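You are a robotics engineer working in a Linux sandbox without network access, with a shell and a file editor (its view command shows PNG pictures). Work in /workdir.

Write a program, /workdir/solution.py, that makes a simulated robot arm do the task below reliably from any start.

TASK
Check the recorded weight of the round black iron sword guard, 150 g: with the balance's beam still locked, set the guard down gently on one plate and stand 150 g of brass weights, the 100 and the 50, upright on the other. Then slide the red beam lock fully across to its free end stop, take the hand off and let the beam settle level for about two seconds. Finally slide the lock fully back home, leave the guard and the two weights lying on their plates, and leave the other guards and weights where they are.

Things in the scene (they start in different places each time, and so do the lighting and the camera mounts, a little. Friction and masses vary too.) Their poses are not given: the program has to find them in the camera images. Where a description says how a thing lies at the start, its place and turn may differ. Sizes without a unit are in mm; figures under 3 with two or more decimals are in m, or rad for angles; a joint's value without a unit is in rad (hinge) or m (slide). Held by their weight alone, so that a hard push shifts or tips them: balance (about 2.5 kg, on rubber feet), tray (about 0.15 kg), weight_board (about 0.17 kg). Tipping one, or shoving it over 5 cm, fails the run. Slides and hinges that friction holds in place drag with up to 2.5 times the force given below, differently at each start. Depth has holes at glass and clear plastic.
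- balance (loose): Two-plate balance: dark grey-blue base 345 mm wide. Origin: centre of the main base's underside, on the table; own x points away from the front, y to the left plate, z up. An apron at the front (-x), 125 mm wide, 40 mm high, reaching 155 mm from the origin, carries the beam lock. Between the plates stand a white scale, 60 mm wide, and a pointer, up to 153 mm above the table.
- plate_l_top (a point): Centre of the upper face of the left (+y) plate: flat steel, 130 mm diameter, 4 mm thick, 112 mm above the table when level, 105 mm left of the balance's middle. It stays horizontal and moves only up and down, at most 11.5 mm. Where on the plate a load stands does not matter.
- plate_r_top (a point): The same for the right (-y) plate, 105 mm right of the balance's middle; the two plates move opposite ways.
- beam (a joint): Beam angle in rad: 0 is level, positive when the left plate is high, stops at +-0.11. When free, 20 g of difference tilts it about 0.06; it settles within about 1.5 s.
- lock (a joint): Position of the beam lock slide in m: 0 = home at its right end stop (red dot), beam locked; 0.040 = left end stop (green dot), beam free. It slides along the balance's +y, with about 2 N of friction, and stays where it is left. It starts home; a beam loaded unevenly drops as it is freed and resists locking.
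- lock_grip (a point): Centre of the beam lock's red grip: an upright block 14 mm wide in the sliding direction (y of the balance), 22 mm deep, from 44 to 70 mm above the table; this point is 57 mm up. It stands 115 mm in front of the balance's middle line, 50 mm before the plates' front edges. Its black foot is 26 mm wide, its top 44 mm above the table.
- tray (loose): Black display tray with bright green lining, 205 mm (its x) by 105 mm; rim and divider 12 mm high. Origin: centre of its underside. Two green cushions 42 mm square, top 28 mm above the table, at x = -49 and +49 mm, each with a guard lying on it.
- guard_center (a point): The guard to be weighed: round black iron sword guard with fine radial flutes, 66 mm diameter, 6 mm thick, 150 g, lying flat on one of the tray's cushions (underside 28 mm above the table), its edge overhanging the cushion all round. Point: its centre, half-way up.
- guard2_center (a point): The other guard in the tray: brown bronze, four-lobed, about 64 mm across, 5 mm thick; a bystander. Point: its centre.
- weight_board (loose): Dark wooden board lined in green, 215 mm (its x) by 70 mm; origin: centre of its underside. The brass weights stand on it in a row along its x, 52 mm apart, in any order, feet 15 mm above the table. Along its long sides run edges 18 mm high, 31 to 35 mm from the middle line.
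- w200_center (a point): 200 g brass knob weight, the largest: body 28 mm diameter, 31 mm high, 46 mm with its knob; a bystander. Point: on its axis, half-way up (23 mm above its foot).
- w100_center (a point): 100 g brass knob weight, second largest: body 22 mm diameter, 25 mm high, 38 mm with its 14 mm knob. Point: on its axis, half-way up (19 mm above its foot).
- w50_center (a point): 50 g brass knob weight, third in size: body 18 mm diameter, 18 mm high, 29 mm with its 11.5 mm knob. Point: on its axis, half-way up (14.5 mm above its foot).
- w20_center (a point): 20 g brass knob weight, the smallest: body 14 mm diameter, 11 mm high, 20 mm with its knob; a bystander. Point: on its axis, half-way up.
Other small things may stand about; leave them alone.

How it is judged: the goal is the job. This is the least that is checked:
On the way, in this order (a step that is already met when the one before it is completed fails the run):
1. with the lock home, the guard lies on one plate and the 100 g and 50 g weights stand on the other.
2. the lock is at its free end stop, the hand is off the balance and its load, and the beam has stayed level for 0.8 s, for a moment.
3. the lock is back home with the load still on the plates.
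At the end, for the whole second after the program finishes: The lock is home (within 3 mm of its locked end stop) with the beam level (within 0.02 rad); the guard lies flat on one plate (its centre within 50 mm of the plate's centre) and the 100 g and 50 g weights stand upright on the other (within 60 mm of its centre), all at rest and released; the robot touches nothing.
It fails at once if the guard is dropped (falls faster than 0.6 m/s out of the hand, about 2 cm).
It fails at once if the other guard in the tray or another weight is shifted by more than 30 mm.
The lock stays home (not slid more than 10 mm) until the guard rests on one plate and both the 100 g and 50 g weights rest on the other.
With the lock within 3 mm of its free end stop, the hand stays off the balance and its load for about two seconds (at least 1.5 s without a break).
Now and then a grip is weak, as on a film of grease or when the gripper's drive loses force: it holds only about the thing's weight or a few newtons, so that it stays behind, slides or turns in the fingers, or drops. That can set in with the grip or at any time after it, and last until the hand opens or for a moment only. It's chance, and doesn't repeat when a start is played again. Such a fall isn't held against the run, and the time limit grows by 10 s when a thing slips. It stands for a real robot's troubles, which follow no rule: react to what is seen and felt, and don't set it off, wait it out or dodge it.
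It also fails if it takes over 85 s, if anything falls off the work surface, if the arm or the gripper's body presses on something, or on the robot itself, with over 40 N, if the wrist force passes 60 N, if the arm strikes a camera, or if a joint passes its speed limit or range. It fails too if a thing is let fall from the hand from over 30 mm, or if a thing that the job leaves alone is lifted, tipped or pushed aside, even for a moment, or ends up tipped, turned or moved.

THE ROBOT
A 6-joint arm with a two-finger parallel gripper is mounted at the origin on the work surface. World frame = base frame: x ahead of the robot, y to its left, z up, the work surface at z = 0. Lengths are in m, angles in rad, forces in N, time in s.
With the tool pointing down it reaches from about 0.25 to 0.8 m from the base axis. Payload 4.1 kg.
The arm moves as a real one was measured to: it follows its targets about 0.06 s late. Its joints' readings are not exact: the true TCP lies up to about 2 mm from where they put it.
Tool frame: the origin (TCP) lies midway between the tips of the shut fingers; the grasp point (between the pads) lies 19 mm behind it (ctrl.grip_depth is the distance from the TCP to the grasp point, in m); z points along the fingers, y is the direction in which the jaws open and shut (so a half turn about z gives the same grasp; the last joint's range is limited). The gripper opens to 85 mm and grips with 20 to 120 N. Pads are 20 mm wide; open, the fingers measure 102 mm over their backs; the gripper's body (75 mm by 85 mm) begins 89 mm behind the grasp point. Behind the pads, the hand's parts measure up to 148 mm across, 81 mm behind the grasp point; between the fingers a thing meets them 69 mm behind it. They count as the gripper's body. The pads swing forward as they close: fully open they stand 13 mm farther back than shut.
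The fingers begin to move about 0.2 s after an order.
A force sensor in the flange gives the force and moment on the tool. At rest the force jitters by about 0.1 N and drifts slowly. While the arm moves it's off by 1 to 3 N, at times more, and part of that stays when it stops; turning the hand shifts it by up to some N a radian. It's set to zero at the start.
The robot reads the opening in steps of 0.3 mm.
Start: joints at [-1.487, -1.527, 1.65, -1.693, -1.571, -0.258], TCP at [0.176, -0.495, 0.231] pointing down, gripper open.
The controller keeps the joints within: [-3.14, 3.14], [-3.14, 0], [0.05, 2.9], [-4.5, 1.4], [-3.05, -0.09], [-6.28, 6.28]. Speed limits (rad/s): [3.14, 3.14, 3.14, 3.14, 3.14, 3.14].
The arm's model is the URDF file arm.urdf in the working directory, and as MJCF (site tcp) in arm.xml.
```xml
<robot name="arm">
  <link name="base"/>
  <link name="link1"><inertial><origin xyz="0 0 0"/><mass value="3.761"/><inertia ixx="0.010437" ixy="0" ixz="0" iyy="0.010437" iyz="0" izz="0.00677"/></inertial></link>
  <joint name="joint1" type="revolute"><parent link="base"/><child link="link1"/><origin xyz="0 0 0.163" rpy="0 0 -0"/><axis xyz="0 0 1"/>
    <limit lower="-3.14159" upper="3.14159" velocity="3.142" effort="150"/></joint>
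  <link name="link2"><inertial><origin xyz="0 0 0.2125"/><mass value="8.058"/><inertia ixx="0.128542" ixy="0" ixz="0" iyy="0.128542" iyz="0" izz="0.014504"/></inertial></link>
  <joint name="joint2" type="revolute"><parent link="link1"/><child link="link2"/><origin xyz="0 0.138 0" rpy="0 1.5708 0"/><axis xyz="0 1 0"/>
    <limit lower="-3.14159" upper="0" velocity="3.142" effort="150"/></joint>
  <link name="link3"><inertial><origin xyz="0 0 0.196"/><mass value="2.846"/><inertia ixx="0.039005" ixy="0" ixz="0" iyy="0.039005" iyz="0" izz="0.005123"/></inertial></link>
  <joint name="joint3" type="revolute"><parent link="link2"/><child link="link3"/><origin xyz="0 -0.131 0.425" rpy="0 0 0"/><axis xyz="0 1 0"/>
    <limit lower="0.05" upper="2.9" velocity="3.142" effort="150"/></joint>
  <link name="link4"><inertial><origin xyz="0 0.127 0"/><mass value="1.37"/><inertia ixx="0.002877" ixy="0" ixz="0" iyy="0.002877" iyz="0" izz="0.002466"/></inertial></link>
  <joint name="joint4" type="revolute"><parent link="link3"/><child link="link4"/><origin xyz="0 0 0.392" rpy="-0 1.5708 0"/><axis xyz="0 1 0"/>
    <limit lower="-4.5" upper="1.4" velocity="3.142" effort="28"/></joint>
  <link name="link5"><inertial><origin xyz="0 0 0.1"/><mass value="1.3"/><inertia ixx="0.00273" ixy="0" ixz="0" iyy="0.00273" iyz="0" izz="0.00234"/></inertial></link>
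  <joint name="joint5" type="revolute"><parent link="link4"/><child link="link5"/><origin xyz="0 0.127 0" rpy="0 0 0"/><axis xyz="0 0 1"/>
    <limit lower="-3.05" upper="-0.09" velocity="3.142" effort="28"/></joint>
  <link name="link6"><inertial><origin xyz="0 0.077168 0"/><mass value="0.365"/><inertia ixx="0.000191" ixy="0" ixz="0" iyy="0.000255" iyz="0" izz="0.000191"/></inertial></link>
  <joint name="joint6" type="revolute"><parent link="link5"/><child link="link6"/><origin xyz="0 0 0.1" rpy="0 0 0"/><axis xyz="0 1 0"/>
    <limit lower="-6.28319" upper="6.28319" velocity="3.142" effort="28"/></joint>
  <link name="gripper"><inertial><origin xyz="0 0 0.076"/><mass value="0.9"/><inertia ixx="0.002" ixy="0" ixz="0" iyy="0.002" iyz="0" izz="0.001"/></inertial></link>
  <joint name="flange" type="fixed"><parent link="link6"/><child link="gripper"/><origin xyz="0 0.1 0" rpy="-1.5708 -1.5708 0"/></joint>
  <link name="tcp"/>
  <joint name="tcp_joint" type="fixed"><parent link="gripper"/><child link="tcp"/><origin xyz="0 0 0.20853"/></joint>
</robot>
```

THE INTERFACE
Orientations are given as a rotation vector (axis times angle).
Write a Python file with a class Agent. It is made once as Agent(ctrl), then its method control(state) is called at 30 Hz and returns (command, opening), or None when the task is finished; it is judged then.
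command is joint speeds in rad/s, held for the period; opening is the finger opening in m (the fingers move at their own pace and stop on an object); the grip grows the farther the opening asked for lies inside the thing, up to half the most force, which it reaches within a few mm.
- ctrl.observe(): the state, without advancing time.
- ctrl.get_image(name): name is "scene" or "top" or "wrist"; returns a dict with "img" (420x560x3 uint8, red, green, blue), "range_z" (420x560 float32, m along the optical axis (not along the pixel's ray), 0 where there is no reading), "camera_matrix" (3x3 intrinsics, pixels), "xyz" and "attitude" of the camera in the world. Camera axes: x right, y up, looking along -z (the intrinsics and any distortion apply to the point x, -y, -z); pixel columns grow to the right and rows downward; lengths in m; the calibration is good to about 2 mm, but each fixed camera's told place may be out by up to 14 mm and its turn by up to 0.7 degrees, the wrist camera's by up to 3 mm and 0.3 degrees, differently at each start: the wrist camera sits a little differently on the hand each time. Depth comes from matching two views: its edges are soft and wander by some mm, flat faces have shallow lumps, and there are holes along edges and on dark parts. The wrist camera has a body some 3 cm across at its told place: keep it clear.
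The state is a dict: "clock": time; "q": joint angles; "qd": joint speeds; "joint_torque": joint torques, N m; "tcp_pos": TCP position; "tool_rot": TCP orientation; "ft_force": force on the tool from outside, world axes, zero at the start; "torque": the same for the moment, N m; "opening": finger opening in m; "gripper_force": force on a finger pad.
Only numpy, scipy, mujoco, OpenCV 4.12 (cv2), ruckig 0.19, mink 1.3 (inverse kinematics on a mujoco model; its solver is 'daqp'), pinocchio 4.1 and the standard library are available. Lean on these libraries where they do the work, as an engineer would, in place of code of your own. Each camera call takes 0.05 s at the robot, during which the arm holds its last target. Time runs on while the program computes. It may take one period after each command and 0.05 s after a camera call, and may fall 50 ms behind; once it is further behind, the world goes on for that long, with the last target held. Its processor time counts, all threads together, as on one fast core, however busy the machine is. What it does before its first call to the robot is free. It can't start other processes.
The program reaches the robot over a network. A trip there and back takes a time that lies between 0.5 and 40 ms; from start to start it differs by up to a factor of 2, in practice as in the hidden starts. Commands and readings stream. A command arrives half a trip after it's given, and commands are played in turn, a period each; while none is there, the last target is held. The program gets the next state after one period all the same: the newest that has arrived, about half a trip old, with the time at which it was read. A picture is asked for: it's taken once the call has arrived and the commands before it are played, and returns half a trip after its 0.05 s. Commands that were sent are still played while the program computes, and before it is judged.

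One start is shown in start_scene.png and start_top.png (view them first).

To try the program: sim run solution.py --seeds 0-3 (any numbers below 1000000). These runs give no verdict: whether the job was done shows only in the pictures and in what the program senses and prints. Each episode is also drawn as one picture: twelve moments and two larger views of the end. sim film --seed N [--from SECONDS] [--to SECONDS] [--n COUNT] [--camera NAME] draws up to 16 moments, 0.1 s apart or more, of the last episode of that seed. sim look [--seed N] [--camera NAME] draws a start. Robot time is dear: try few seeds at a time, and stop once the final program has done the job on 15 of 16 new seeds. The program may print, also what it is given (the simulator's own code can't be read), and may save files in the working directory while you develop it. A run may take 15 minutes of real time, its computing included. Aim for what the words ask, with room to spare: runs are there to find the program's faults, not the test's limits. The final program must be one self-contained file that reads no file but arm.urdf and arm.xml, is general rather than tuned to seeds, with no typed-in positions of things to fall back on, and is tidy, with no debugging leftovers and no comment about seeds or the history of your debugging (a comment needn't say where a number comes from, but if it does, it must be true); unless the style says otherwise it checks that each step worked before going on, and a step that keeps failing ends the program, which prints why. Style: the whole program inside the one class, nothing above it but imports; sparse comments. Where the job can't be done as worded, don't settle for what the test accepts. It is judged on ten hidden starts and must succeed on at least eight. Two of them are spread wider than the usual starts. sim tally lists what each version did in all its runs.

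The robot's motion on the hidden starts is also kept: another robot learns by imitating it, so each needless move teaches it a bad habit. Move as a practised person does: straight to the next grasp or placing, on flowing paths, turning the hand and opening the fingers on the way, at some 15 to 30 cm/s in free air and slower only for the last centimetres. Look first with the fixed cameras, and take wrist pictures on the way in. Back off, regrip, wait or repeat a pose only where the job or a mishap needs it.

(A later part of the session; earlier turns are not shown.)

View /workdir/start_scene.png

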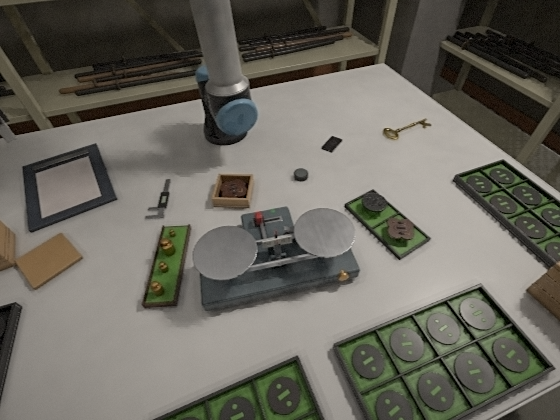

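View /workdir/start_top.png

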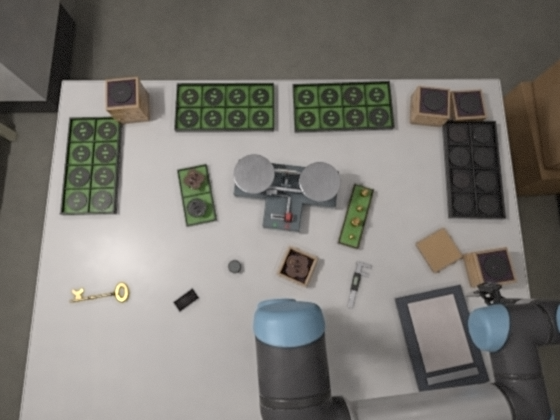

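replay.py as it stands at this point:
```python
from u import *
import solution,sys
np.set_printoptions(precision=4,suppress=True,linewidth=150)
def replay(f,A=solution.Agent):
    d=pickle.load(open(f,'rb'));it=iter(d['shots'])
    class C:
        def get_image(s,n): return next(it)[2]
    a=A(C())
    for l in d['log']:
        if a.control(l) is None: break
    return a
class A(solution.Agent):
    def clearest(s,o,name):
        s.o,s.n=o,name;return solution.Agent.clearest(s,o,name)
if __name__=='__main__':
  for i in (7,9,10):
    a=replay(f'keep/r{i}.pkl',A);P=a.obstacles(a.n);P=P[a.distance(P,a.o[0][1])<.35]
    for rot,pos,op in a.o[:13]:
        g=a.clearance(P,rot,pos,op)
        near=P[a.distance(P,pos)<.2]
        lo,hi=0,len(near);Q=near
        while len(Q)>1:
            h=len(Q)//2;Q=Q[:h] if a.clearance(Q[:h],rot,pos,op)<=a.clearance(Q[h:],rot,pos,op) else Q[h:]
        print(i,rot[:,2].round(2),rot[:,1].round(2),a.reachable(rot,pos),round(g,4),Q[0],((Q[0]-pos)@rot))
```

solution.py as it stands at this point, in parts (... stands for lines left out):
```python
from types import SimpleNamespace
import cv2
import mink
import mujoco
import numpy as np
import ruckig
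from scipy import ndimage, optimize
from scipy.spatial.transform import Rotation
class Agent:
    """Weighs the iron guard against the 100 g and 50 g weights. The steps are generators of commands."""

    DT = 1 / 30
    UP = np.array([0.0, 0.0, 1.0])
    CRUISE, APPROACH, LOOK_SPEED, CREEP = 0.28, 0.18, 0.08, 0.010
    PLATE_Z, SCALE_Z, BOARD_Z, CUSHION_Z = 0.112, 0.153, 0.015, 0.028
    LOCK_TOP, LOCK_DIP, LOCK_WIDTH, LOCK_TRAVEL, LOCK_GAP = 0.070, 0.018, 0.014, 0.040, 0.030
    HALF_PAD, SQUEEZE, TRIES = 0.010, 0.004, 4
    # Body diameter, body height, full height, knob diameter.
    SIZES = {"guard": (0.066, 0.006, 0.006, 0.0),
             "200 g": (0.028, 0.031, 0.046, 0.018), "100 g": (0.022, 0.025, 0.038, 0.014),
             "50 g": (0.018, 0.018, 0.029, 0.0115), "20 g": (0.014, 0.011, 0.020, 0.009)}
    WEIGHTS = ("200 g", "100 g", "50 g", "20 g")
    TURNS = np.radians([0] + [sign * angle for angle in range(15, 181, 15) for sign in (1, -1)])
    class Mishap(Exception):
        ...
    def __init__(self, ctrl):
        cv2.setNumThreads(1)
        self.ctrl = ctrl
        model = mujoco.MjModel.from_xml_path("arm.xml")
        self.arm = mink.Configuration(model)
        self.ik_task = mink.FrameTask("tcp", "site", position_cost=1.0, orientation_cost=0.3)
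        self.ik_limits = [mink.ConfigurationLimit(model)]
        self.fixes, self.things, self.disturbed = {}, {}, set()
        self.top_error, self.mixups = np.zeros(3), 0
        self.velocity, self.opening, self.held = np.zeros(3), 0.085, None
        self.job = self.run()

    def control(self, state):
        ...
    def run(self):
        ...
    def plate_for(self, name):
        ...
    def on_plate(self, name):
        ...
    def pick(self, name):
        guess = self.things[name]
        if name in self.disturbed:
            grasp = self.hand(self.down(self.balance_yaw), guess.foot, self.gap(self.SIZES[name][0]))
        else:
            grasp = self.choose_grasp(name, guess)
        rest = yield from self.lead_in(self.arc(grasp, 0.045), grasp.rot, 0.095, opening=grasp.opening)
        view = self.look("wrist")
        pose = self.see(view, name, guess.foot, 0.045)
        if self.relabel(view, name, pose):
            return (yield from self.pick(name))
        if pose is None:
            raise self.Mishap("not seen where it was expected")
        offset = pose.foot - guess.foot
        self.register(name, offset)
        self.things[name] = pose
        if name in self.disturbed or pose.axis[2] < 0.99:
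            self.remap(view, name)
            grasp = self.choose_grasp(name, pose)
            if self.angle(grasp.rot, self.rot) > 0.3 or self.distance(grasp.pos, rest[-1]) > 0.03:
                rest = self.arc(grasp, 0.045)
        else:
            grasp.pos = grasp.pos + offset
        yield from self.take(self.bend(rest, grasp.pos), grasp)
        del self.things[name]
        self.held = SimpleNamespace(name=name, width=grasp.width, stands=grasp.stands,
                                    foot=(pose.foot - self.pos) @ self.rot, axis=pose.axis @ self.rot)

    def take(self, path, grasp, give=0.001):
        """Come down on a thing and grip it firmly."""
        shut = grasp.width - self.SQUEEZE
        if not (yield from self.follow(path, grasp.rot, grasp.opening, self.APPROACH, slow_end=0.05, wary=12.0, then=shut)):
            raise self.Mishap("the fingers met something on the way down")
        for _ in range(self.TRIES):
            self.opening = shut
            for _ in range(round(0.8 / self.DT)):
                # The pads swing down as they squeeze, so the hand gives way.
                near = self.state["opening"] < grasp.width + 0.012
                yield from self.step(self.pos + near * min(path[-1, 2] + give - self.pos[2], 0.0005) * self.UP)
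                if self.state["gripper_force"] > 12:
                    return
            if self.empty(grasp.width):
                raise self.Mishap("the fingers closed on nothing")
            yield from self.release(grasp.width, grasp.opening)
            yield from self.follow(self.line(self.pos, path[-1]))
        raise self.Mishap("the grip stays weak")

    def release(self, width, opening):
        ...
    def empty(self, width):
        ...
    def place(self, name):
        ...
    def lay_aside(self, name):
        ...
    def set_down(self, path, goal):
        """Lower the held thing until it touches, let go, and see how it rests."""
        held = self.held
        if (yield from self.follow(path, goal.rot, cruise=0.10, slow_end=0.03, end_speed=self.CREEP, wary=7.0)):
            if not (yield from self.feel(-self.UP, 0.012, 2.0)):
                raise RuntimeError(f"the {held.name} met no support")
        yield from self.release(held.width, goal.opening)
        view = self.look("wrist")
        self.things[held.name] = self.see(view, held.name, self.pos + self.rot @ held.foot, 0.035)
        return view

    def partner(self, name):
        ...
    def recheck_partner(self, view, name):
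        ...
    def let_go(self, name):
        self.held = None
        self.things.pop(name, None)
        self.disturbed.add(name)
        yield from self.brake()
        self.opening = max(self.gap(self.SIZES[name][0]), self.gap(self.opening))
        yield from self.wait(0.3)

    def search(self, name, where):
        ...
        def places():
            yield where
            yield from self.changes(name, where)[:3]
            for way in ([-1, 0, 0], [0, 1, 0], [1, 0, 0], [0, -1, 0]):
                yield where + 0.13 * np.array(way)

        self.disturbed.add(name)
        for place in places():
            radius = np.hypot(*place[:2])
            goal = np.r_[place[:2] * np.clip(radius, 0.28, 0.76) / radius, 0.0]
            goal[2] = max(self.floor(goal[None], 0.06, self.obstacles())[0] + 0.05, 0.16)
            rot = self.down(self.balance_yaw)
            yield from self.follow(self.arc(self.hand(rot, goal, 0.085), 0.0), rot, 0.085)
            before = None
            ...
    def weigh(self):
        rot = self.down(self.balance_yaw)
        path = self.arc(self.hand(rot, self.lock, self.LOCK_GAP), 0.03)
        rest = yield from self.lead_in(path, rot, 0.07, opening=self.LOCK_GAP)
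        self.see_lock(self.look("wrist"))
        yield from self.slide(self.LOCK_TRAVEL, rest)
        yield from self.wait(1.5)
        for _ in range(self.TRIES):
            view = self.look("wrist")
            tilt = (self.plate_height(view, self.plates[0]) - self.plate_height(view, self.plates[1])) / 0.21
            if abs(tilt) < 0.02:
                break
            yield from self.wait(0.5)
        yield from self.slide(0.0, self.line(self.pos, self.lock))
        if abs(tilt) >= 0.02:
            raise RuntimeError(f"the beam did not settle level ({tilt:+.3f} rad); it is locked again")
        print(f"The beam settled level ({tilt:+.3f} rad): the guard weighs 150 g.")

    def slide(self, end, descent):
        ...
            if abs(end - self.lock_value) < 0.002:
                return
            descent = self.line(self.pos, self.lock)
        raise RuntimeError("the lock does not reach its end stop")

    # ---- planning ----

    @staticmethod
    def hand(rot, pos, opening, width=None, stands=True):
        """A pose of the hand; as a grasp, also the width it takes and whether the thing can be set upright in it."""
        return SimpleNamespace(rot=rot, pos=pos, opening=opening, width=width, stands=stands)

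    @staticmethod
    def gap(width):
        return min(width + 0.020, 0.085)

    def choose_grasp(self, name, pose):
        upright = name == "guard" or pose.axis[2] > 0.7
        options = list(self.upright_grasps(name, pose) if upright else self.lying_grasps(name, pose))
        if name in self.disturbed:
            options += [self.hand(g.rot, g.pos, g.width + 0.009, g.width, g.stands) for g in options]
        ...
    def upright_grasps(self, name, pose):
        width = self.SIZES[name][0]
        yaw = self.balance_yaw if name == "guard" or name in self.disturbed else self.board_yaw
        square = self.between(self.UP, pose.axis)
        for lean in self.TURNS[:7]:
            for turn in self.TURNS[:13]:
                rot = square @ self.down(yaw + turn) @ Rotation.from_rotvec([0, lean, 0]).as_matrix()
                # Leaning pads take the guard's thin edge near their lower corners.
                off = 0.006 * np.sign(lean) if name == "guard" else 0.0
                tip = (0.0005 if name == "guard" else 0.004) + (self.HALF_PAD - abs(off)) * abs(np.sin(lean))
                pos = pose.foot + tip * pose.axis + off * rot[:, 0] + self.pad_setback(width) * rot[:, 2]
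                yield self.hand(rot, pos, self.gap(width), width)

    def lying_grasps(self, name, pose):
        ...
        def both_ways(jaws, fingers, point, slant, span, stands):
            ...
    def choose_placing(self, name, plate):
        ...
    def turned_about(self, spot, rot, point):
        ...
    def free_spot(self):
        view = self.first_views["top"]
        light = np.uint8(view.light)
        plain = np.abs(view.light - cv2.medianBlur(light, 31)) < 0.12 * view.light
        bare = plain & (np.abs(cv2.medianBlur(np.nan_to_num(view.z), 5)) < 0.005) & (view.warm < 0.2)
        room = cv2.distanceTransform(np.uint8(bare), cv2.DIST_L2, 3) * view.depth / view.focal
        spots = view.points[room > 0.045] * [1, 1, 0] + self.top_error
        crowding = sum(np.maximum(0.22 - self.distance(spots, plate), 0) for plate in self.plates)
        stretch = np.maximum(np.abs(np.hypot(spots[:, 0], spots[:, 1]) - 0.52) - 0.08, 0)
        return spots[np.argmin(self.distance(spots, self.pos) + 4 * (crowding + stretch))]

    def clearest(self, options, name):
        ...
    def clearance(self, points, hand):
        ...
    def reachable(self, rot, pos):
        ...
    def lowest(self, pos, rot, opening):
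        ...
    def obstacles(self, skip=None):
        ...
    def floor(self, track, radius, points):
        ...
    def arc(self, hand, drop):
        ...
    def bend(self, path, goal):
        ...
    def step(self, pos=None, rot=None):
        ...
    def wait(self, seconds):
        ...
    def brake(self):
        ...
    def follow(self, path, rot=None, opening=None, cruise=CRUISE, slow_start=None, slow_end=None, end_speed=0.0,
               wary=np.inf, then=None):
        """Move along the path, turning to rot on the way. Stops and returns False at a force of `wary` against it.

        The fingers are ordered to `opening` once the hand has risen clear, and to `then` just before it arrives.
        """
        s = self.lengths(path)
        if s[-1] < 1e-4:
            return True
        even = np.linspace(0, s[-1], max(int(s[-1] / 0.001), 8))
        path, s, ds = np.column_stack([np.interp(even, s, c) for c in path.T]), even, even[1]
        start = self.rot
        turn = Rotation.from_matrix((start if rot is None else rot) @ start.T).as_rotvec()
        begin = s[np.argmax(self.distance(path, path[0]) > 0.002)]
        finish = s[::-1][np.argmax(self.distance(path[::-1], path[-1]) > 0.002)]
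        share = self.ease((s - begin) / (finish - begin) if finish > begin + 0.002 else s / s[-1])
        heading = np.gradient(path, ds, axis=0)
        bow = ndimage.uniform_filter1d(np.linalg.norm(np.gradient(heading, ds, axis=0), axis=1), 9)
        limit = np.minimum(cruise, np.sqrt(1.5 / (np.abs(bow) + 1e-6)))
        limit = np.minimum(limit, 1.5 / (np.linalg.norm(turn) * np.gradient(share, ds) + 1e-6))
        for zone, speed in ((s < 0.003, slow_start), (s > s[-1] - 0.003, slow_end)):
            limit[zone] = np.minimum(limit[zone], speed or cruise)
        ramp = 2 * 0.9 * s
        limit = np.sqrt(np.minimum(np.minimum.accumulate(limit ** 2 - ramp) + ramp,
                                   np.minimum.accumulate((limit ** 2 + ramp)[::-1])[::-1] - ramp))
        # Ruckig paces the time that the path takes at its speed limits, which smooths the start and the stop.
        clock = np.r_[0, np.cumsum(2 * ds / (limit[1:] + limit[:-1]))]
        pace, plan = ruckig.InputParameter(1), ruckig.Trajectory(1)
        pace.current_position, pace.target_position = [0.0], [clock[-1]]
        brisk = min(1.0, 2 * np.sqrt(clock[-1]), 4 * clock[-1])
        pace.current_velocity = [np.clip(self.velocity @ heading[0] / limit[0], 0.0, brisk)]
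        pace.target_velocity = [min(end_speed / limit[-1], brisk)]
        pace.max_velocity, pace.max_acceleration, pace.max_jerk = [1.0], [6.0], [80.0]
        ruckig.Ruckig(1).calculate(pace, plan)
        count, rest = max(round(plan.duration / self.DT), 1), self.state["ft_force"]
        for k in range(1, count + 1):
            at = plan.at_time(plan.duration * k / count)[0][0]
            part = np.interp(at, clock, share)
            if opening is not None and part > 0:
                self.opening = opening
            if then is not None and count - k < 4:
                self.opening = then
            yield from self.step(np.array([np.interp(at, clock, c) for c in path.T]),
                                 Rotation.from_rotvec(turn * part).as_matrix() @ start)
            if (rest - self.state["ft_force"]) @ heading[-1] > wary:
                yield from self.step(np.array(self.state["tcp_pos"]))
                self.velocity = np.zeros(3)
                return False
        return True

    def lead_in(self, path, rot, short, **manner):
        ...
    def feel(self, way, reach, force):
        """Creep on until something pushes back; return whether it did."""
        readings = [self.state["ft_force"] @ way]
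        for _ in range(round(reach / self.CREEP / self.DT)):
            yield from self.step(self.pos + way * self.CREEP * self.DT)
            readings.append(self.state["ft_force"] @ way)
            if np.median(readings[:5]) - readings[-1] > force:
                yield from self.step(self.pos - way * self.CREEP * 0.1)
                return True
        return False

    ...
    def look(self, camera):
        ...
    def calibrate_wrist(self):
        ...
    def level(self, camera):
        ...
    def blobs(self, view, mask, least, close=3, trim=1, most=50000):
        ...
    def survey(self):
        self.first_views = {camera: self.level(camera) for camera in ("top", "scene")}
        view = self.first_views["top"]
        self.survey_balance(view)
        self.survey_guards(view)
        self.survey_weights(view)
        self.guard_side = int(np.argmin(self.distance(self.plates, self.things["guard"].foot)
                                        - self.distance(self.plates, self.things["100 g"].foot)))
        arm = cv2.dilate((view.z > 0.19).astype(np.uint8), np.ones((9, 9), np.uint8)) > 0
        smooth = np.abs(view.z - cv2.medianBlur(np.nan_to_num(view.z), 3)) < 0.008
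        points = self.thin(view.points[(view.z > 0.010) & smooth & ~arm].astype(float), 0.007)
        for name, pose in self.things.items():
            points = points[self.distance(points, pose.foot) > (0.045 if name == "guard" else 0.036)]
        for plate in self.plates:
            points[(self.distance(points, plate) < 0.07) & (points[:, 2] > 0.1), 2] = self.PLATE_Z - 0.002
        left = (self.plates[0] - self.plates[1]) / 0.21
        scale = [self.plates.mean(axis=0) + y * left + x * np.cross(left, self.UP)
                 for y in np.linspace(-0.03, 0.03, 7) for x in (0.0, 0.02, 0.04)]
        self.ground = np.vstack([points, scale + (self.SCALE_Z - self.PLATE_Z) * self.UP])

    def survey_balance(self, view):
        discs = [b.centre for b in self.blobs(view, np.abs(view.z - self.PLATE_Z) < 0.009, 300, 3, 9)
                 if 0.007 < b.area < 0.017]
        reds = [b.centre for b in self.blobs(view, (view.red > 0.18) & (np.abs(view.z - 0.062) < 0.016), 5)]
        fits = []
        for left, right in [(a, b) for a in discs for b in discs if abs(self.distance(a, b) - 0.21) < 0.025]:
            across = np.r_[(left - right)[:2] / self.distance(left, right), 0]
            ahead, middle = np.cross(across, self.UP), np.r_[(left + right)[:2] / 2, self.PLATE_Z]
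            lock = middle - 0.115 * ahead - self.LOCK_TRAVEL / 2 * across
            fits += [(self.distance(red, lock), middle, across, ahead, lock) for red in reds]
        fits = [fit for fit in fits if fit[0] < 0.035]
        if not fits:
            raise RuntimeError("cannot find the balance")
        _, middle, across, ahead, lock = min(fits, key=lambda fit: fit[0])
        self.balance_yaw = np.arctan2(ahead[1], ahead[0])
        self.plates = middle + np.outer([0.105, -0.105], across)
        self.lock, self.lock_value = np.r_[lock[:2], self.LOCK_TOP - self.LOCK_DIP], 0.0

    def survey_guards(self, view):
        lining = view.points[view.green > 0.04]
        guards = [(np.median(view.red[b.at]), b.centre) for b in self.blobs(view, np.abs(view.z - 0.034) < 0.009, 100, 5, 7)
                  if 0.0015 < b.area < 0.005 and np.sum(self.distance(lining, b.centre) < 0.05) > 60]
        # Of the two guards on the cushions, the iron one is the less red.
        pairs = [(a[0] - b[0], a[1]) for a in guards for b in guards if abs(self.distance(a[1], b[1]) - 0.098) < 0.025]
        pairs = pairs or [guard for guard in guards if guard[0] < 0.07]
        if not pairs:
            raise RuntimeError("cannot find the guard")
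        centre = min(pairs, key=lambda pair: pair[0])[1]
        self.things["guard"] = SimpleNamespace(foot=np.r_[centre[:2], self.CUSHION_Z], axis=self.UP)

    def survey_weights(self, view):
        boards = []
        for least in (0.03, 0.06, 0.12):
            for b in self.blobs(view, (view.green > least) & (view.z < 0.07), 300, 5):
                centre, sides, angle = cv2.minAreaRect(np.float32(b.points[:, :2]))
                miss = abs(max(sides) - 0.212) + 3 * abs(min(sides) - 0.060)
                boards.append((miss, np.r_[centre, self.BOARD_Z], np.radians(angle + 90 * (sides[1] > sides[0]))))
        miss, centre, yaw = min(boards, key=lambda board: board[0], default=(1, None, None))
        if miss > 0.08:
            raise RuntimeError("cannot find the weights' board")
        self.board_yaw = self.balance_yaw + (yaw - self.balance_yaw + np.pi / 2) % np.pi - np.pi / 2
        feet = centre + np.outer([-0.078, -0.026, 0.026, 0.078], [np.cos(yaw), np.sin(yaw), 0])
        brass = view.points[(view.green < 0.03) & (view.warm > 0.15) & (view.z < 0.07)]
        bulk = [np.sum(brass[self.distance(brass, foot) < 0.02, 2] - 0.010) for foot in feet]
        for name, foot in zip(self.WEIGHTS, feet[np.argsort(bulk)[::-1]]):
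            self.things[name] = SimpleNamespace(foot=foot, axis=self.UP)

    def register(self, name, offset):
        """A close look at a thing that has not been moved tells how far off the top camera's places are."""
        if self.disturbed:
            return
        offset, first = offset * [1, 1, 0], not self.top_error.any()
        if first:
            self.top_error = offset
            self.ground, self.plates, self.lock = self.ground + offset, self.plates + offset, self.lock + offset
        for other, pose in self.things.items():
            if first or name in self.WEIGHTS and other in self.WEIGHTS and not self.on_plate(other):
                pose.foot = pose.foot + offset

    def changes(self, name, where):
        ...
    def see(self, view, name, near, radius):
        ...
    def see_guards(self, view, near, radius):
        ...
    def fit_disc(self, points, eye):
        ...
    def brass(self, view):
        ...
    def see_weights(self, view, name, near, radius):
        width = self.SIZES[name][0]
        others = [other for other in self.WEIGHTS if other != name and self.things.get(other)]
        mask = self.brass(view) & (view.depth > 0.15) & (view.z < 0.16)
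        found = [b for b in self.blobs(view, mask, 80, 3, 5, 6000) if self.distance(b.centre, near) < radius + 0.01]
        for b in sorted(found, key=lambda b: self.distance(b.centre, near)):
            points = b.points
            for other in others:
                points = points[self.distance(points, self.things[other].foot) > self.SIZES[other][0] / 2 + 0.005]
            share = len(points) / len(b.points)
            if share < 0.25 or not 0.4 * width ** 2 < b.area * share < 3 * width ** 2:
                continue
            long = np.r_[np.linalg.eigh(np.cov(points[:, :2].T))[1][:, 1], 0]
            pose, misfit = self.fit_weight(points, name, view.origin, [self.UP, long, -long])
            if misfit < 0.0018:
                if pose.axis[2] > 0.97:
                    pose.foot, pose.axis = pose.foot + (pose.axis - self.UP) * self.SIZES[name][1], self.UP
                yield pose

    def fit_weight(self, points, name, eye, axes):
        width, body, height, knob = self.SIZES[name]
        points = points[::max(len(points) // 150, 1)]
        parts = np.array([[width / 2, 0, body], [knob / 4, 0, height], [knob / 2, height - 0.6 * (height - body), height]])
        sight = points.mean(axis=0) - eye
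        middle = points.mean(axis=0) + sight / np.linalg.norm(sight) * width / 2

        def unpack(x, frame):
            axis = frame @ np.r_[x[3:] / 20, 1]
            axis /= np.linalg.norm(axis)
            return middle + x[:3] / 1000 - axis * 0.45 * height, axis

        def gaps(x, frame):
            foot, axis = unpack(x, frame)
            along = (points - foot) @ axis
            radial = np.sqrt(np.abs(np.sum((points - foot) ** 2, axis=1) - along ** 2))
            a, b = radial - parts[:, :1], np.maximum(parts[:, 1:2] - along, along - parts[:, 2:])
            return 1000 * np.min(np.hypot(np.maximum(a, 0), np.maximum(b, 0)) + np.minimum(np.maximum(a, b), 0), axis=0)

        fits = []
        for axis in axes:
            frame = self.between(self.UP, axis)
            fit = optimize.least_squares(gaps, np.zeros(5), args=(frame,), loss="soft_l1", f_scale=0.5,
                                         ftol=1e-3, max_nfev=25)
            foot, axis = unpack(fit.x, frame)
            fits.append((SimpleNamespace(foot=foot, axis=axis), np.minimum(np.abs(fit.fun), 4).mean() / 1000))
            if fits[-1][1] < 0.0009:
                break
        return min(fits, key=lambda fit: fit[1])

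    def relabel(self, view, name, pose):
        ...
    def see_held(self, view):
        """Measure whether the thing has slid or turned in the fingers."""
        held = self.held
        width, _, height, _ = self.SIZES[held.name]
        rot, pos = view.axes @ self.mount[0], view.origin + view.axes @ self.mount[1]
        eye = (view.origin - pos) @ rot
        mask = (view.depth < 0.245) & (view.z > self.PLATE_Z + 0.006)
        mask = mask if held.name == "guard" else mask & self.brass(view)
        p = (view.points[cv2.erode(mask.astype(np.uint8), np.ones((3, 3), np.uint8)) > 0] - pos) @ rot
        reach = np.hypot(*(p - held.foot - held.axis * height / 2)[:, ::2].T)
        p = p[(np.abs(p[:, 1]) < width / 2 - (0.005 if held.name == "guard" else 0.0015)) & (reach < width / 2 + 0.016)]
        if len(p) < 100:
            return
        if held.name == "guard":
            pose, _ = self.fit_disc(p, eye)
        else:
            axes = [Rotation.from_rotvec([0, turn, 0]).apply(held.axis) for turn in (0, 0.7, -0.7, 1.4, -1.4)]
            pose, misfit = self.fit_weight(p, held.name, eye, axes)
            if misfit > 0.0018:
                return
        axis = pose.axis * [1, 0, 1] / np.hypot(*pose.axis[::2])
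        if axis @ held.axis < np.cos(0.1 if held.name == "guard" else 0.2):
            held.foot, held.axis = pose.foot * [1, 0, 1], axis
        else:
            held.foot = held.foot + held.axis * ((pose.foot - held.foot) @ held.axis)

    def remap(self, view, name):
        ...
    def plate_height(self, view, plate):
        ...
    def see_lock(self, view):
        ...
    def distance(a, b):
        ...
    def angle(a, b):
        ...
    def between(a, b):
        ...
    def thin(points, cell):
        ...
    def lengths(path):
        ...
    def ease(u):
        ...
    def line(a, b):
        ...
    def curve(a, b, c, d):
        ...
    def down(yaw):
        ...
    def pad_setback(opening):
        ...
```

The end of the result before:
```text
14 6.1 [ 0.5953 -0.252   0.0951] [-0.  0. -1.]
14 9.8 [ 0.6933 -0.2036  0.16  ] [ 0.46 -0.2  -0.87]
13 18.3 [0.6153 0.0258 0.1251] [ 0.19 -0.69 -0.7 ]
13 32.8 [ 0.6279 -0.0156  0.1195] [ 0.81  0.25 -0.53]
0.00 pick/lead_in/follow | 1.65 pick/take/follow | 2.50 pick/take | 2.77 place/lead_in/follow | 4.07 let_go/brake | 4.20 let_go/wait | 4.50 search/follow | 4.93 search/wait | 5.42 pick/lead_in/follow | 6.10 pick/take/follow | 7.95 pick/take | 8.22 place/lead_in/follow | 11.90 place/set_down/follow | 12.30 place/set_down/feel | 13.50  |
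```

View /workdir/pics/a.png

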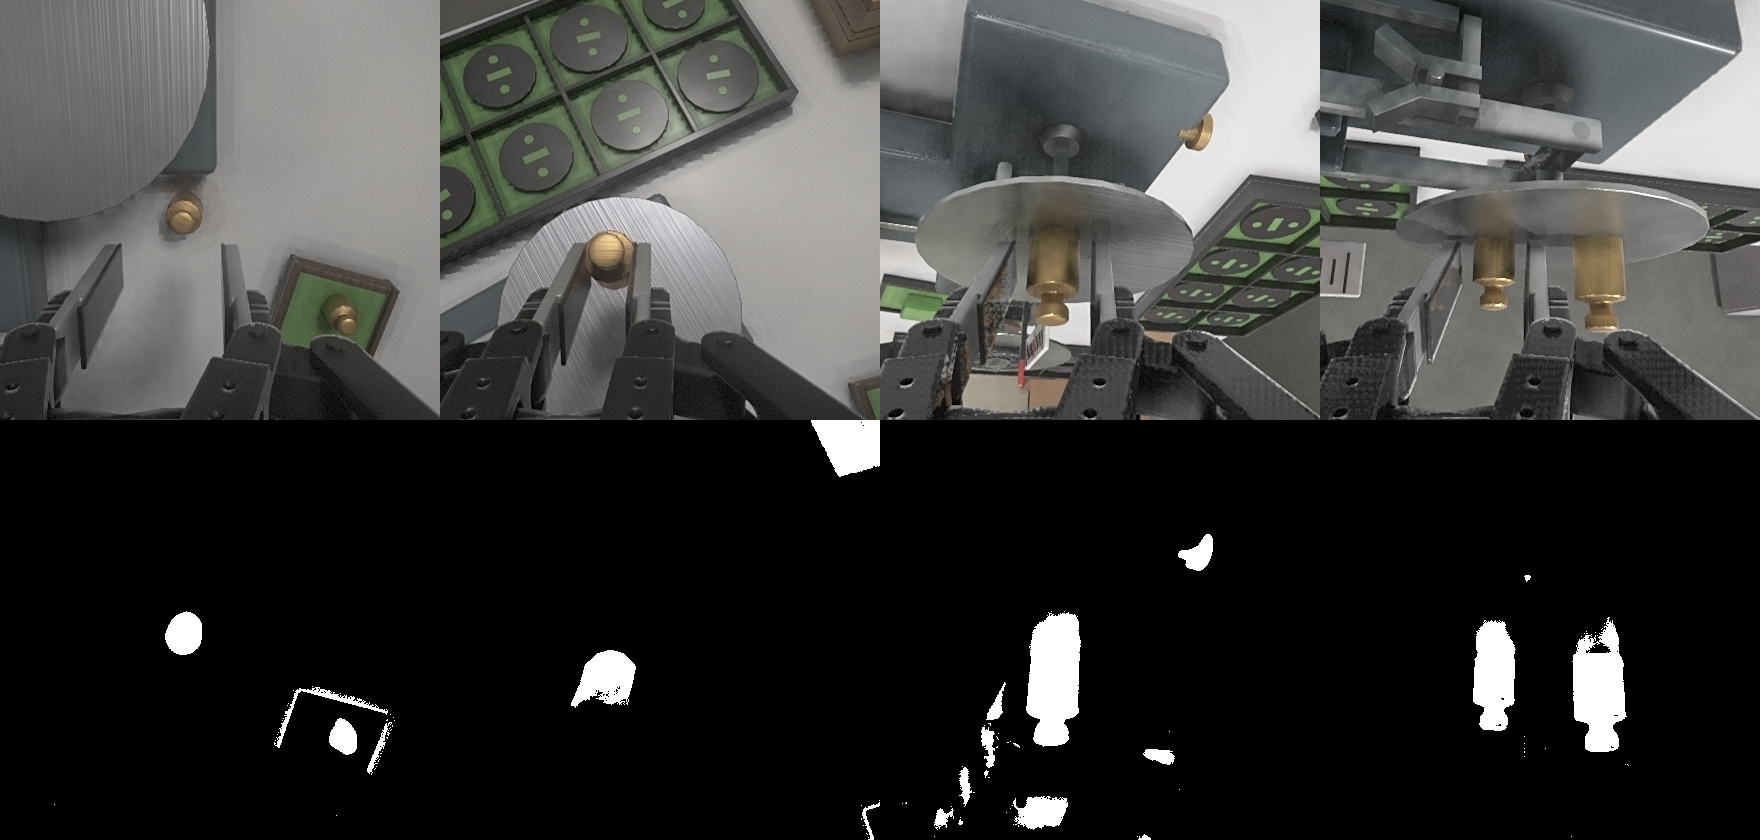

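```bash
cd /workdir; cat > e4.py <<'E'
exec(open('ed.py').read())
rep('''        mask = self.brass(view) & (view.depth > 0.15) & (view.z < 0.16)
''','''        mirrored = np.abs(view.z - self.PLATE_Z) < 0.005
        mask = self.brass(view) & (view.depth > 0.15) & (view.z < 0.16) & ~mirrored
''')
rep('''    def fit_weight(self, points, name, eye, axes):
''','''    def fit_weight(self, points, name, eye, axes, foot=None):
        """Fit the weight's shape from several starting axes; the first is the expected one and is preferred."""
''')
rep('''        middle = points.mean(axis=0) + sight / np.linalg.norm(sight) * width / 2
''','''        middle = points.mean(axis=0) + sight / np.linalg.norm(sight) * width / 2
        middle = middle if foot is None else foot + axes[0] * 0.45 * height
''')
rep('''            foot, axis = unpack(x, frame)
            along = (points - foot) @ axis
            radial = np.sqrt(np.abs(np.sum((points - foot) ** 2, axis=1) - along ** 2))
''','''            pose = unpack(x, frame)
            along = (points - pose.foot) @ pose.axis
            radial = np.sqrt(np.abs(np.sum((points - pose.foot) ** 2, axis=1) - along ** 2))
''')
rep("            return middle + x[:3] / 1000 - axis * 0.45 * height, axis\n","            return SimpleNamespace(foot=middle + x[:3] / 1000 - axis * 0.45 * height, axis=axis)\n")
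rep('''            foot, axis = unpack(fit.x, frame)
            fits.append((SimpleNamespace(foot=foot, axis=axis), np.minimum(np.abs(fit.fun), 4).mean() / 1000))
            if fits[-1][1] < 0.0009:
                break
        return min(fits, key=lambda fit: fit[1])
''','''            fits.append((unpack(fit.x, frame), np.minimum(np.abs(fit.fun), 4).mean() / 1000))
            if fits[0][1] < 0.0008:
                break
        best = min(fits, key=lambda fit: fit[1])
        return best if best[1] < 0.7 * fits[0][1] else fits[0]
''')
rep("self.fit_weight(p, held.name, eye, axes)","self.fit_weight(p, held.name, eye, axes, held.foot)")
rep("self.feel(-self.UP, 0.012, 2.0)","self.feel(-self.UP, 0.03, 2.0)")
open('solution.py','w').write(s)
E
python e4.py; sed -i 's/def fit_weight(s, p, name, eye, axes):/def fit_weight(s, p, name, *k):/; s/_A.fit_weight(s, p, name, eye, axes)/_A.fit_weight(s, p, name, *k)/' dbg.txt drop.txt
cat > t5.py <<'E'
from replay import *
from types import SimpleNamespace as N
import scipy.optimize as so
class A(solution.Agent):
    def fit_weight(s,p,name,eye,axes,foot=None):
        if foot is not None: print(' held',s.held, len(p))
        for ax in axes if foot is not None else []:
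            r=solution.Agent.fit_weight(s,p,name,eye,[ax],None);print('     ',r[0].foot,r[0].axis,round(r[1]*1e3,2))
        r=solution.Agent.fit_weight(s,p,name,eye,axes,foot);print('%.1f'%s.state['clock'],name,r[0].foot,r[0].axis,round(r[1]*1e3,2));return r
try: replay('keep/r14.pkl',A)
except Exception as e: print(repr(e))
d=pickle.load(open('keep/r13.pkl','rb'));a=A(None);a.fixes=d['fixes'];a.state={'clock':0}
for t,n in((18.3,'100 g'),(32.8,'50 g')):
    s=min([s for s in d['shots'] if s[0]=='wrist'],key=lambda s:abs(s[1]-t))
    a.ctrl=type('C',(),{'get_image':lambda _,n:s[2]})();print(a.see(a.look('wrist'),n,s[3],.035))
E
python t5.py
```

```text
1.6 100 g [ 0.4303 -0.3355  0.0149] [-0.0265  0.035   0.999 ] 0.76
100 g: slipped out of the fingers
5.1 100 g [ 0.596  -0.2517  0.0002] [-0.0332 -0.0068  0.9994] 0.78
5.4 100 g [ 0.5964 -0.2526  0.0005] [-0.0465  0.0226  0.9987] 0.72
6.1 100 g [ 0.5953 -0.2522  0.0004] [-0.0149  0.0188  0.9997] 0.57
 held namespace(name='100 g', width=0.022, stands=True, foot=array([-0.005 , -0.    ,  0.0087]), axis=array([ 0.5  , -0.   , -0.866])) 1808
      [ 0.0006 -0.0028  0.0029] [ 0.4554  0.0191 -0.8901] 1.22
      [ 0.015  -0.0033  0.0043] [-0.2554  0.0351 -0.9662] 1.17
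      [ 0.0002 -0.0012 -0.0025] [ 0.7135 -0.0399 -0.6995] 1.12
      [ 0.0267 -0.0032 -0.0058] [-0.878   0.0411 -0.4768] 1.1
      [-0.0043 -0.0098 -0.025 ] [0.7267 0.4334 0.533 ] 1.36
9.8 100 g [-0.0057  0.0009  0.008 ] [ 0.5357 -0.0575 -0.8425] 0.83
Stopped: the 100 g met no support
0.0 100 g [0.6151 0.0267 0.1157] [0.0133 0.0221 0.9997] 0.64
namespace(foot=array([0.6155, 0.0273, 0.1157]), axis=array([0., 0., 1.]))
0.0 50 g [ 0.6256 -0.0168  0.1124] [-0.0085  0.0425  0.9991] 0.65
namespace(foot=array([ 0.6254, -0.016 ,  0.1124]), axis=array([0., 0., 1.]))
```

```bash
cd /workdir; cat > e5.py <<'E'
exec(open('ed.py').read())
rep("self.opening = max(self.gap(self.SIZES[name][0]), self.gap(self.opening))\n","self.opening = self.clear_opening\n")
rep("        shut = grasp.width - self.SQUEEZE\n","        shut, self.clear_opening = grasp.width - self.SQUEEZE, grasp.opening\n")
rep("self.velocity, self.opening, self.held = np.zeros(3), 0.085, None","self.velocity, self.held = np.zeros(3), None\n        self.opening = self.clear_opening = self.FULL_OPENING")
rep("HALF_PAD, SQUEEZE, TRIES = 0.010, 0.004, 4","FULL_OPENING, HALF_PAD, SQUEEZE, TRIES = 0.085, 0.010, 0.004, 4")
rep('''            rot = self.down(self.balance_yaw)
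            yield from self.follow(self.arc(self.hand(rot, goal, 0.085), 0.0), rot, 0.085)
''','''            lookout = self.hand(self.down(self.yaw()), goal, self.FULL_OPENING)
            yield from self.follow(self.arc(lookout, 0.0), lookout.rot, then=lookout.opening)
            yield from self.wait(0.2)
''')
rep("grasp = self.hand(self.down(self.balance_yaw), guess.foot,","grasp = self.hand(self.down(self.yaw()), guess.foot,")
rep('''yaw = self.balance_yaw if name == "guard" or name in self.disturbed else self.board_yaw''','''yaw = self.yaw() if name in self.disturbed else self.balance_yaw if name == "guard" else self.board_yaw''')
rep('''    @staticmethod
    def gap(width):
        return min(width + 0.020, 0.085)
''','''    def gap(self, width):
        return min(width + 0.020, self.FULL_OPENING)

    def yaw(self):
        """The hand's present heading, or the balance's if the hand is slanted."""
        return np.arctan2(self.rot[1, 0], self.rot[0, 0]) if self.rot[2, 2] < -0.95 else self.balance_yaw
''')
rep('''        if len(p) < 100:
            return
''','''        if len(p) < 100:
            if self.state["gripper_force"] < 0.3:
                raise self.Mishap("no longer in the fingers")
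            return
''')
rep("limit = np.minimum(limit, 1.5 / (np.linalg","limit = np.minimum(limit, 1.25 / (np.linalg")
rep('''        view = self.first_views["top"]
        self.survey_balance(view)
        self.survey_guards(view)
        self.survey_weights(view)
''','''        for camera, view in self.first_views.items():
            if self.survey_balance(view) and self.survey_guards(view) and self.survey_weights(view):
                break
        else:
            raise RuntimeError("neither fixed camera shows the balance, the guard and the weights")
''')
rep("for camera, view in self.first_views.items():\n            if self.survey_b","for view in self.first_views.values():\n            if self.survey_b")
rep('''        self.guard_side = int(''','''        self.map_view = view
        self.guard_side = int(''')
rep('''        view = self.first_views["top"]
        light = np.uint8(view.light)
        plain = np.abs(view.light - cv2.medianBlur(light, 31))''','''        view = self.map_view
        plain = np.abs(view.light - cv2.medianBlur(np.uint8(view.light), 31))''')
s=s.replace("top_error","map_error").replace("the top camera's places","the fixed camera's places")
rep('''            raise RuntimeError("cannot find the balance")''',"            return False")
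rep('''            raise RuntimeError("cannot find the guard")''',"            return False")
rep('''            raise RuntimeError("cannot find the weights' board")''',"            return False")
rep("self.LOCK_TOP - self.LOCK_DIP], 0.0\n","self.LOCK_TOP - self.LOCK_DIP], 0.0\n        return True\n")
rep("self.CUSHION_Z], axis=self.UP)\n","self.CUSHION_Z], axis=self.UP)\n        return True\n")
rep("            self.things[name] = SimpleNamespace(foot=foot, axis=self.UP)\n","            self.things[name] = SimpleNamespace(foot=foot, axis=self.UP)\n        return True\n")
rep('''        for least in (0.03, 0.06, 0.12):
            for b in self.blobs(view, (view.green > least) & (view.z < 0.07), 300, 5):''','''        for least, close in ((0.03, 5), (0.06, 5), (0.12, 1)):
            for b in self.blobs(view, (view.green > least) & (view.z < 0.07), 300, close):''')
open('solution.py','w').write(s)
E
python e5.py; cat > t6.py <<'E'
from replay import *
for i in range(14):
    d=load(i);C=type('C',(),{'get_image':lambda _,n:d[n]})
    a=solution.Agent(C());a.control(d['st']);T={k:v.foot for k,v in a.things.items()};P=a.plates;y=a.balance_yaw
    v=a.first_views['scene'];ok=[a.survey_balance(v),a.survey_guards(v),a.survey_weights(v)]
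    o=(a.plates-P).mean(0)
    print(i,a.map_view is a.first_views['top'],ok,(o*1e3).round(),round(np.degrees(a.balance_yaw-y),1),[int(1e3*a.distance(a.things[k].foot-o,T[k])) for k in T])
E
python t6.py; awk 'length>125' solution.py; sed -n 1,260p solution.py
```

```text
0 True [True, True, True] [ 0. -7.  0.] 0.3 [2, 11, 11, 11, 11]
1 True [True, True, True] [ 19. -10.   0.] 0.3 [4, 8, 6, 6, 7]
2 True [True, True, True] [-5.  2.  0.] 0.3 [1, 9, 9, 9, 9]
3 True [True, True, True] [3. 6. 0.] 0.6 [3, 6, 6, 6, 6]
4 True [True, True, True] [10. -3.  0.] 0.4 [3, 13, 13, 13, 13]
5 True [True, True, True] [11. -2.  0.] 0.4 [4, 2, 4, 3, 3]
6 True [True, True, True] [11. -9.  0.] 0.2 [3, 7, 7, 7, 7]
7 True [True, True, True] [11.  2.  0.] -0.5 [8, 3, 1, 2, 1]
8 True [True, True, True] [16.  6.  0.] 0.1 [2, 13, 12, 12, 13]
9 True [True, True, True] [-11. -12.   0.] 0.3 [4, 6, 6, 6, 6]
10 True [True, True, True] [ 8. 13.  0.] 0.8 [3, 8, 9, 10, 11]
11 True [True, True, True] [ 10. -10.   0.] -0.5 [4, 3, 3, 5, 4]
12 True [True, True, True] [10.  0.  0.] 1.1 [3, 9, 9, 9, 9]
13 True [True, True, True] [-2. -4.  0.] 0.3 [2, 12, 12, 12, 12]
from types import SimpleNamespace

import cv2
import mink
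import mujoco
import numpy as np
import ruckig
from scipy import ndimage, optimize
from scipy.spatial.transform import Rotation


class Agent:
    """Weighs the iron guard against the 100 g and 50 g weights. The steps are generators of commands."""

    DT = 1 / 30
    UP = np.array([0.0, 0.0, 1.0])
    CRUISE, APPROACH, LOOK_SPEED, CREEP = 0.28, 0.18, 0.08, 0.010
    PLATE_Z, SCALE_Z, BOARD_Z, CUSHION_Z = 0.112, 0.153, 0.015, 0.028
    LOCK_TOP, LOCK_DIP, LOCK_WIDTH, LOCK_TRAVEL, LOCK_GAP = 0.070, 0.018, 0.014, 0.040, 0.030
    FULL_OPENING, HALF_PAD, SQUEEZE, TRIES = 0.085, 0.010, 0.004, 4
    # Body diameter, body height, full height, knob diameter.
    SIZES = {"guard": (0.066, 0.006, 0.006, 0.0),
             "200 g": (0.028, 0.031, 0.046, 0.018), "100 g": (0.022, 0.025, 0.038, 0.014),
             "50 g": (0.018, 0.018, 0.029, 0.0115), "20 g": (0.014, 0.011, 0.020, 0.009)}
    WEIGHTS = ("200 g", "100 g", "50 g", "20 g")
    TURNS = np.radians([0] + [sign * angle for angle in range(15, 181, 15) for sign in (1, -1)])

    class Mishap(Exception):
        """A thing is not where it should be, and has to be looked for."""

    def __init__(self, ctrl):
        cv2.setNumThreads(1)
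        self.ctrl = ctrl
        model = mujoco.MjModel.from_xml_path("arm.xml")
        self.arm = mink.Configuration(model)
        self.ik_task = mink.FrameTask("tcp", "site", position_cost=1.0, orientation_cost=0.3)
        self.ik_limits = [mink.ConfigurationLimit(model)]
        self.fixes, self.things, self.disturbed = {}, {}, set()
        self.map_error, self.mixups = np.zeros(3), 0
        self.velocity, self.held = np.zeros(3), None
        self.opening = self.clear_opening = self.FULL_OPENING
        self.job = self.run()

    def control(self, state):
        self.state = state
        try:
            return next(self.job, None)
        except RuntimeError as trouble:
            print("Stopped:", trouble)
            return None

    # ---- the job ----

    def run(self):
        self.q = np.array(self.state["q"])
        self.arm.update(self.q)
        tcp = self.arm.get_transform_frame_to_world("tcp", "site")
        self.pos, self.rot = tcp.translation().copy(), tcp.rotation().as_matrix()
        self.calibrate_wrist()
        self.survey()
        order = ["guard", "100 g", "50 g"]
        if self.distance(self.things["guard"].foot, self.pos) > self.distance(self.things["100 g"].foot, self.pos):
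            order = order[1:] + order[:1]
        tries = dict.fromkeys(order, 0)
        while todo := [name for name in order if not self.on_plate(name)]:
            name = todo[0]
            tries[name] += 1
            if tries[name] > self.TRIES + 1:
                raise RuntimeError(f"the {name} does not get to rest on its plate")
            try:
                if name in self.things:
                    yield from self.pick(name)
                    yield from self.place(name) if self.held.stands else self.lay_aside(name)
                else:
                    yield from self.search(name, self.plate_for(name))
            except self.Mishap as mishap:
                print(f"{name}: {mishap}")
                yield from self.let_go(name)
                yield from self.search(name, self.pos)
        yield from self.weigh()

    def plate_for(self, name):
        return self.plates[self.guard_side if name == "guard" else 1 - self.guard_side]

    def on_plate(self, name):
        pose, plate = self.things.get(name), self.plate_for(name)
        return (pose is not None and pose.axis[2] > 0.98 and abs(pose.foot[2] - plate[2]) < 0.007
                and self.distance(pose.foot, plate) < (0.035 if name == "guard" else 0.046))

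    def pick(self, name):
        guess = self.things[name]
        if name in self.disturbed:
            grasp = self.hand(self.down(self.yaw()), guess.foot, self.gap(self.SIZES[name][0]))
        else:
            grasp = self.choose_grasp(name, guess)
        rest = yield from self.lead_in(self.arc(grasp, 0.045), grasp.rot, 0.095, opening=grasp.opening)
        view = self.look("wrist")
        pose = self.see(view, name, guess.foot, 0.045)
        if self.relabel(view, name, pose):
            return (yield from self.pick(name))
        if pose is None:
            raise self.Mishap("not seen where it was expected")
        offset = pose.foot - guess.foot
        self.register(name, offset)
        self.things[name] = pose
        if name in self.disturbed or pose.axis[2] < 0.99:
            self.remap(view, name)
            grasp = self.choose_grasp(name, pose)
            if self.angle(grasp.rot, self.rot) > 0.3 or self.distance(grasp.pos, rest[-1]) > 0.03:
                rest = self.arc(grasp, 0.045)
        else:
            grasp.pos = grasp.pos + offset
        yield from self.take(self.bend(rest, grasp.pos), grasp)
        del self.things[name]
        self.held = SimpleNamespace(name=name, width=grasp.width, stands=grasp.stands,
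                                    foot=(pose.foot - self.pos) @ self.rot, axis=pose.axis @ self.rot)

    def take(self, path, grasp, give=0.001):
        """Come down on a thing and grip it firmly."""
        shut, self.clear_opening = grasp.width - self.SQUEEZE, grasp.opening
        if not (yield from self.follow(path, grasp.rot, grasp.opening, self.APPROACH, slow_end=0.05, wary=12.0, then=shut)):
            raise self.Mishap("the fingers met something on the way down")
        for _ in range(self.TRIES):
            self.opening = shut
            for _ in range(round(0.8 / self.DT)):
                # The pads swing down as they squeeze, so the hand gives way.
                near = self.state["opening"] < grasp.width + 0.012
                yield from self.step(self.pos + near * min(path[-1, 2] + give - self.pos[2], 0.0005) * self.UP)
                if self.state["gripper_force"] > 12:
                    return
            if self.empty(grasp.width):
                raise self.Mishap("the fingers closed on nothing")
            yield from self.release(grasp.width, grasp.opening)
            yield from self.follow(self.line(self.pos, path[-1]))
        raise self.Mishap("the grip stays weak")

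    def release(self, width, opening):
        self.held, self.opening = None, opening
        for _ in range(round(1.0 / self.DT)):
            yield from self.step()
            if self.state["opening"] > width + 0.004:
                return
        raise RuntimeError("the fingers do not open")

    def empty(self, width):
        return self.state["gripper_force"] < 0.3 and self.state["opening"] < width - 0.6 * self.SQUEEZE

    def place(self, name):
        plate = self.plate_for(name)
        goal = self.choose_placing(name, plate)
        rest = yield from self.lead_in(self.arc(goal, 0.03), goal.rot, 0.036, slow_start=0.06)
        view = self.look("wrist")
        self.see_held(view)
        goal = self.choose_placing(name, np.r_[plate[:2], self.plate_height(view, plate)])
        if self.angle(goal.rot, self.rot) > 0.05:
            rest = yield from self.lead_in(self.arc(goal, 0.04), goal.rot, 0.025, cruise=self.APPROACH)
        view = yield from self.set_down(self.bend(rest, goal.pos), goal)
        self.recheck_partner(view, name)
        if not self.on_plate(name):
            raise self.Mishap("not resting on its plate")

    def lay_aside(self, name):
        """Move a lying weight to open table, where the hand has room to stand it up."""
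        width, _, height, _ = self.SIZES[name]
        axis = self.rot @ self.held.axis
        level = self.between(axis, axis * [1, 1, 0]) @ self.rot
        spot = self.free_spot() + (width / 2 + 0.004) * self.UP
        goal = self.clearest(self.turned_about(spot, level, self.held.foot + self.held.axis * height / 2), name)
        rest = yield from self.lead_in(self.arc(goal, 0.03), goal.rot, 0.03, slow_start=0.06)
        yield from self.set_down(rest, goal)
        if self.things[name] is None:
            raise self.Mishap("rolled away")

    def set_down(self, path, goal):
        """Lower the held thing until it touches, let go, and see how it rests."""
        held = self.held
        if (yield from self.follow(path, goal.rot, cruise=0.10, slow_end=0.03, end_speed=self.CREEP, wary=7.0)):
            if not (yield from self.feel(-self.UP, 0.03, 2.0)):
                raise RuntimeError(f"the {held.name} met no support")
        yield from self.release(held.width, goal.opening)
        view = self.look("wrist")
        self.things[held.name] = self.see(view, held.name, self.pos + self.rot @ held.foot, 0.035)
        return view

    def partner(self, name):
        """The other weight, if it already stands on the plate."""
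        other = {"100 g": "50 g", "50 g": "100 g"}.get(name)
        return other if other and self.on_plate(other) else None

    def recheck_partner(self, view, name):
        if other := self.partner(name):
            self.things[other] = self.see(view, other, self.things[other].foot, 0.02)
            if self.things[other] is None:
                del self.things[other]
            if not self.on_plate(other):
                self.disturbed.add(other)

    def let_go(self, name):
        self.held = None
        self.things.pop(name, None)
        self.disturbed.add(name)
        yield from self.brake()
        self.opening = self.clear_opening
        yield from self.wait(0.3)

    def search(self, name, where):
        """Look where the thing was lost, then where the fixed cameras see something new, then all around."""
        def places():
            yield where
            yield from self.changes(name, where)[:3]
            for way in ([-1, 0, 0], [0, 1, 0], [1, 0, 0], [0, -1, 0]):
                yield where + 0.13 * np.array(way)

        self.disturbed.add(name)
        for place in places():
            radius = np.hypot(*place[:2])
            goal = np.r_[place[:2] * np.clip(radius, 0.28, 0.76) / radius, 0.0]
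            goal[2] = max(self.floor(goal[None], 0.06, self.obstacles())[0] + 0.05, 0.16)
            lookout = self.hand(self.down(self.yaw()), goal, self.FULL_OPENING)
            yield from self.follow(self.arc(lookout, 0.0), lookout.rot, then=lookout.opening)
            yield from self.wait(0.2)
            before = None
            for _ in range(8):
                yield from self.wait(0.2)
                pose = self.see(self.look("wrist"), name, goal, 0.3)
                if pose is None or before is not None and self.distance(pose.foot, before.foot) < 0.003:
                    break
                before = pose
            if pose is not None:
                self.things[name] = pose
                return
        raise RuntimeError(f"cannot find the {name} again")

    def weigh(self):
        rot = self.down(self.balance_yaw)
        path = self.arc(self.hand(rot, self.lock, self.LOCK_GAP), 0.03)
        rest = yield from self.lead_in(path, rot, 0.07, opening=self.LOCK_GAP)
        self.see_lock(self.look("wrist"))
        yield from self.slide(self.LOCK_TRAVEL, rest)
        yield from self.wait(1.5)
        for _ in range(self.TRIES):
            view = self.look("wrist")
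            tilt = (self.plate_height(view, self.plates[0]) - self.plate_height(view, self.plates[1])) / 0.21
            if abs(tilt) < 0.02:
                break
            yield from self.wait(0.5)
        yield from self.slide(0.0, self.line(self.pos, self.lock))
        if abs(tilt) >= 0.02:
            raise RuntimeError(f"the beam did not settle level ({tilt:+.3f} rad); it is locked again")
        print(f"The beam settled level ({tilt:+.3f} rad): the guard weighs 150 g.")

    def slide(self, end, descent):
        """Take the lock's grip, slide it to the end stop, and lift the hand off."""
        way = self.down(self.balance_yaw)[:, 1] * (-1 if end else 1)
        for _ in range(self.TRIES):
            try:
                grasp = self.hand(self.rot, self.lock, self.LOCK_GAP, self.LOCK_WIDTH)
                yield from self.take(self.bend(descent, self.lock), grasp, give=0.0)
                near_end = self.pos + way * max(abs(end - self.lock_value) - 0.002, 0.0)
                if (yield from self.follow(self.line(self.pos, near_end), cruise=0.07, end_speed=self.CREEP, wary=20.0)):
```

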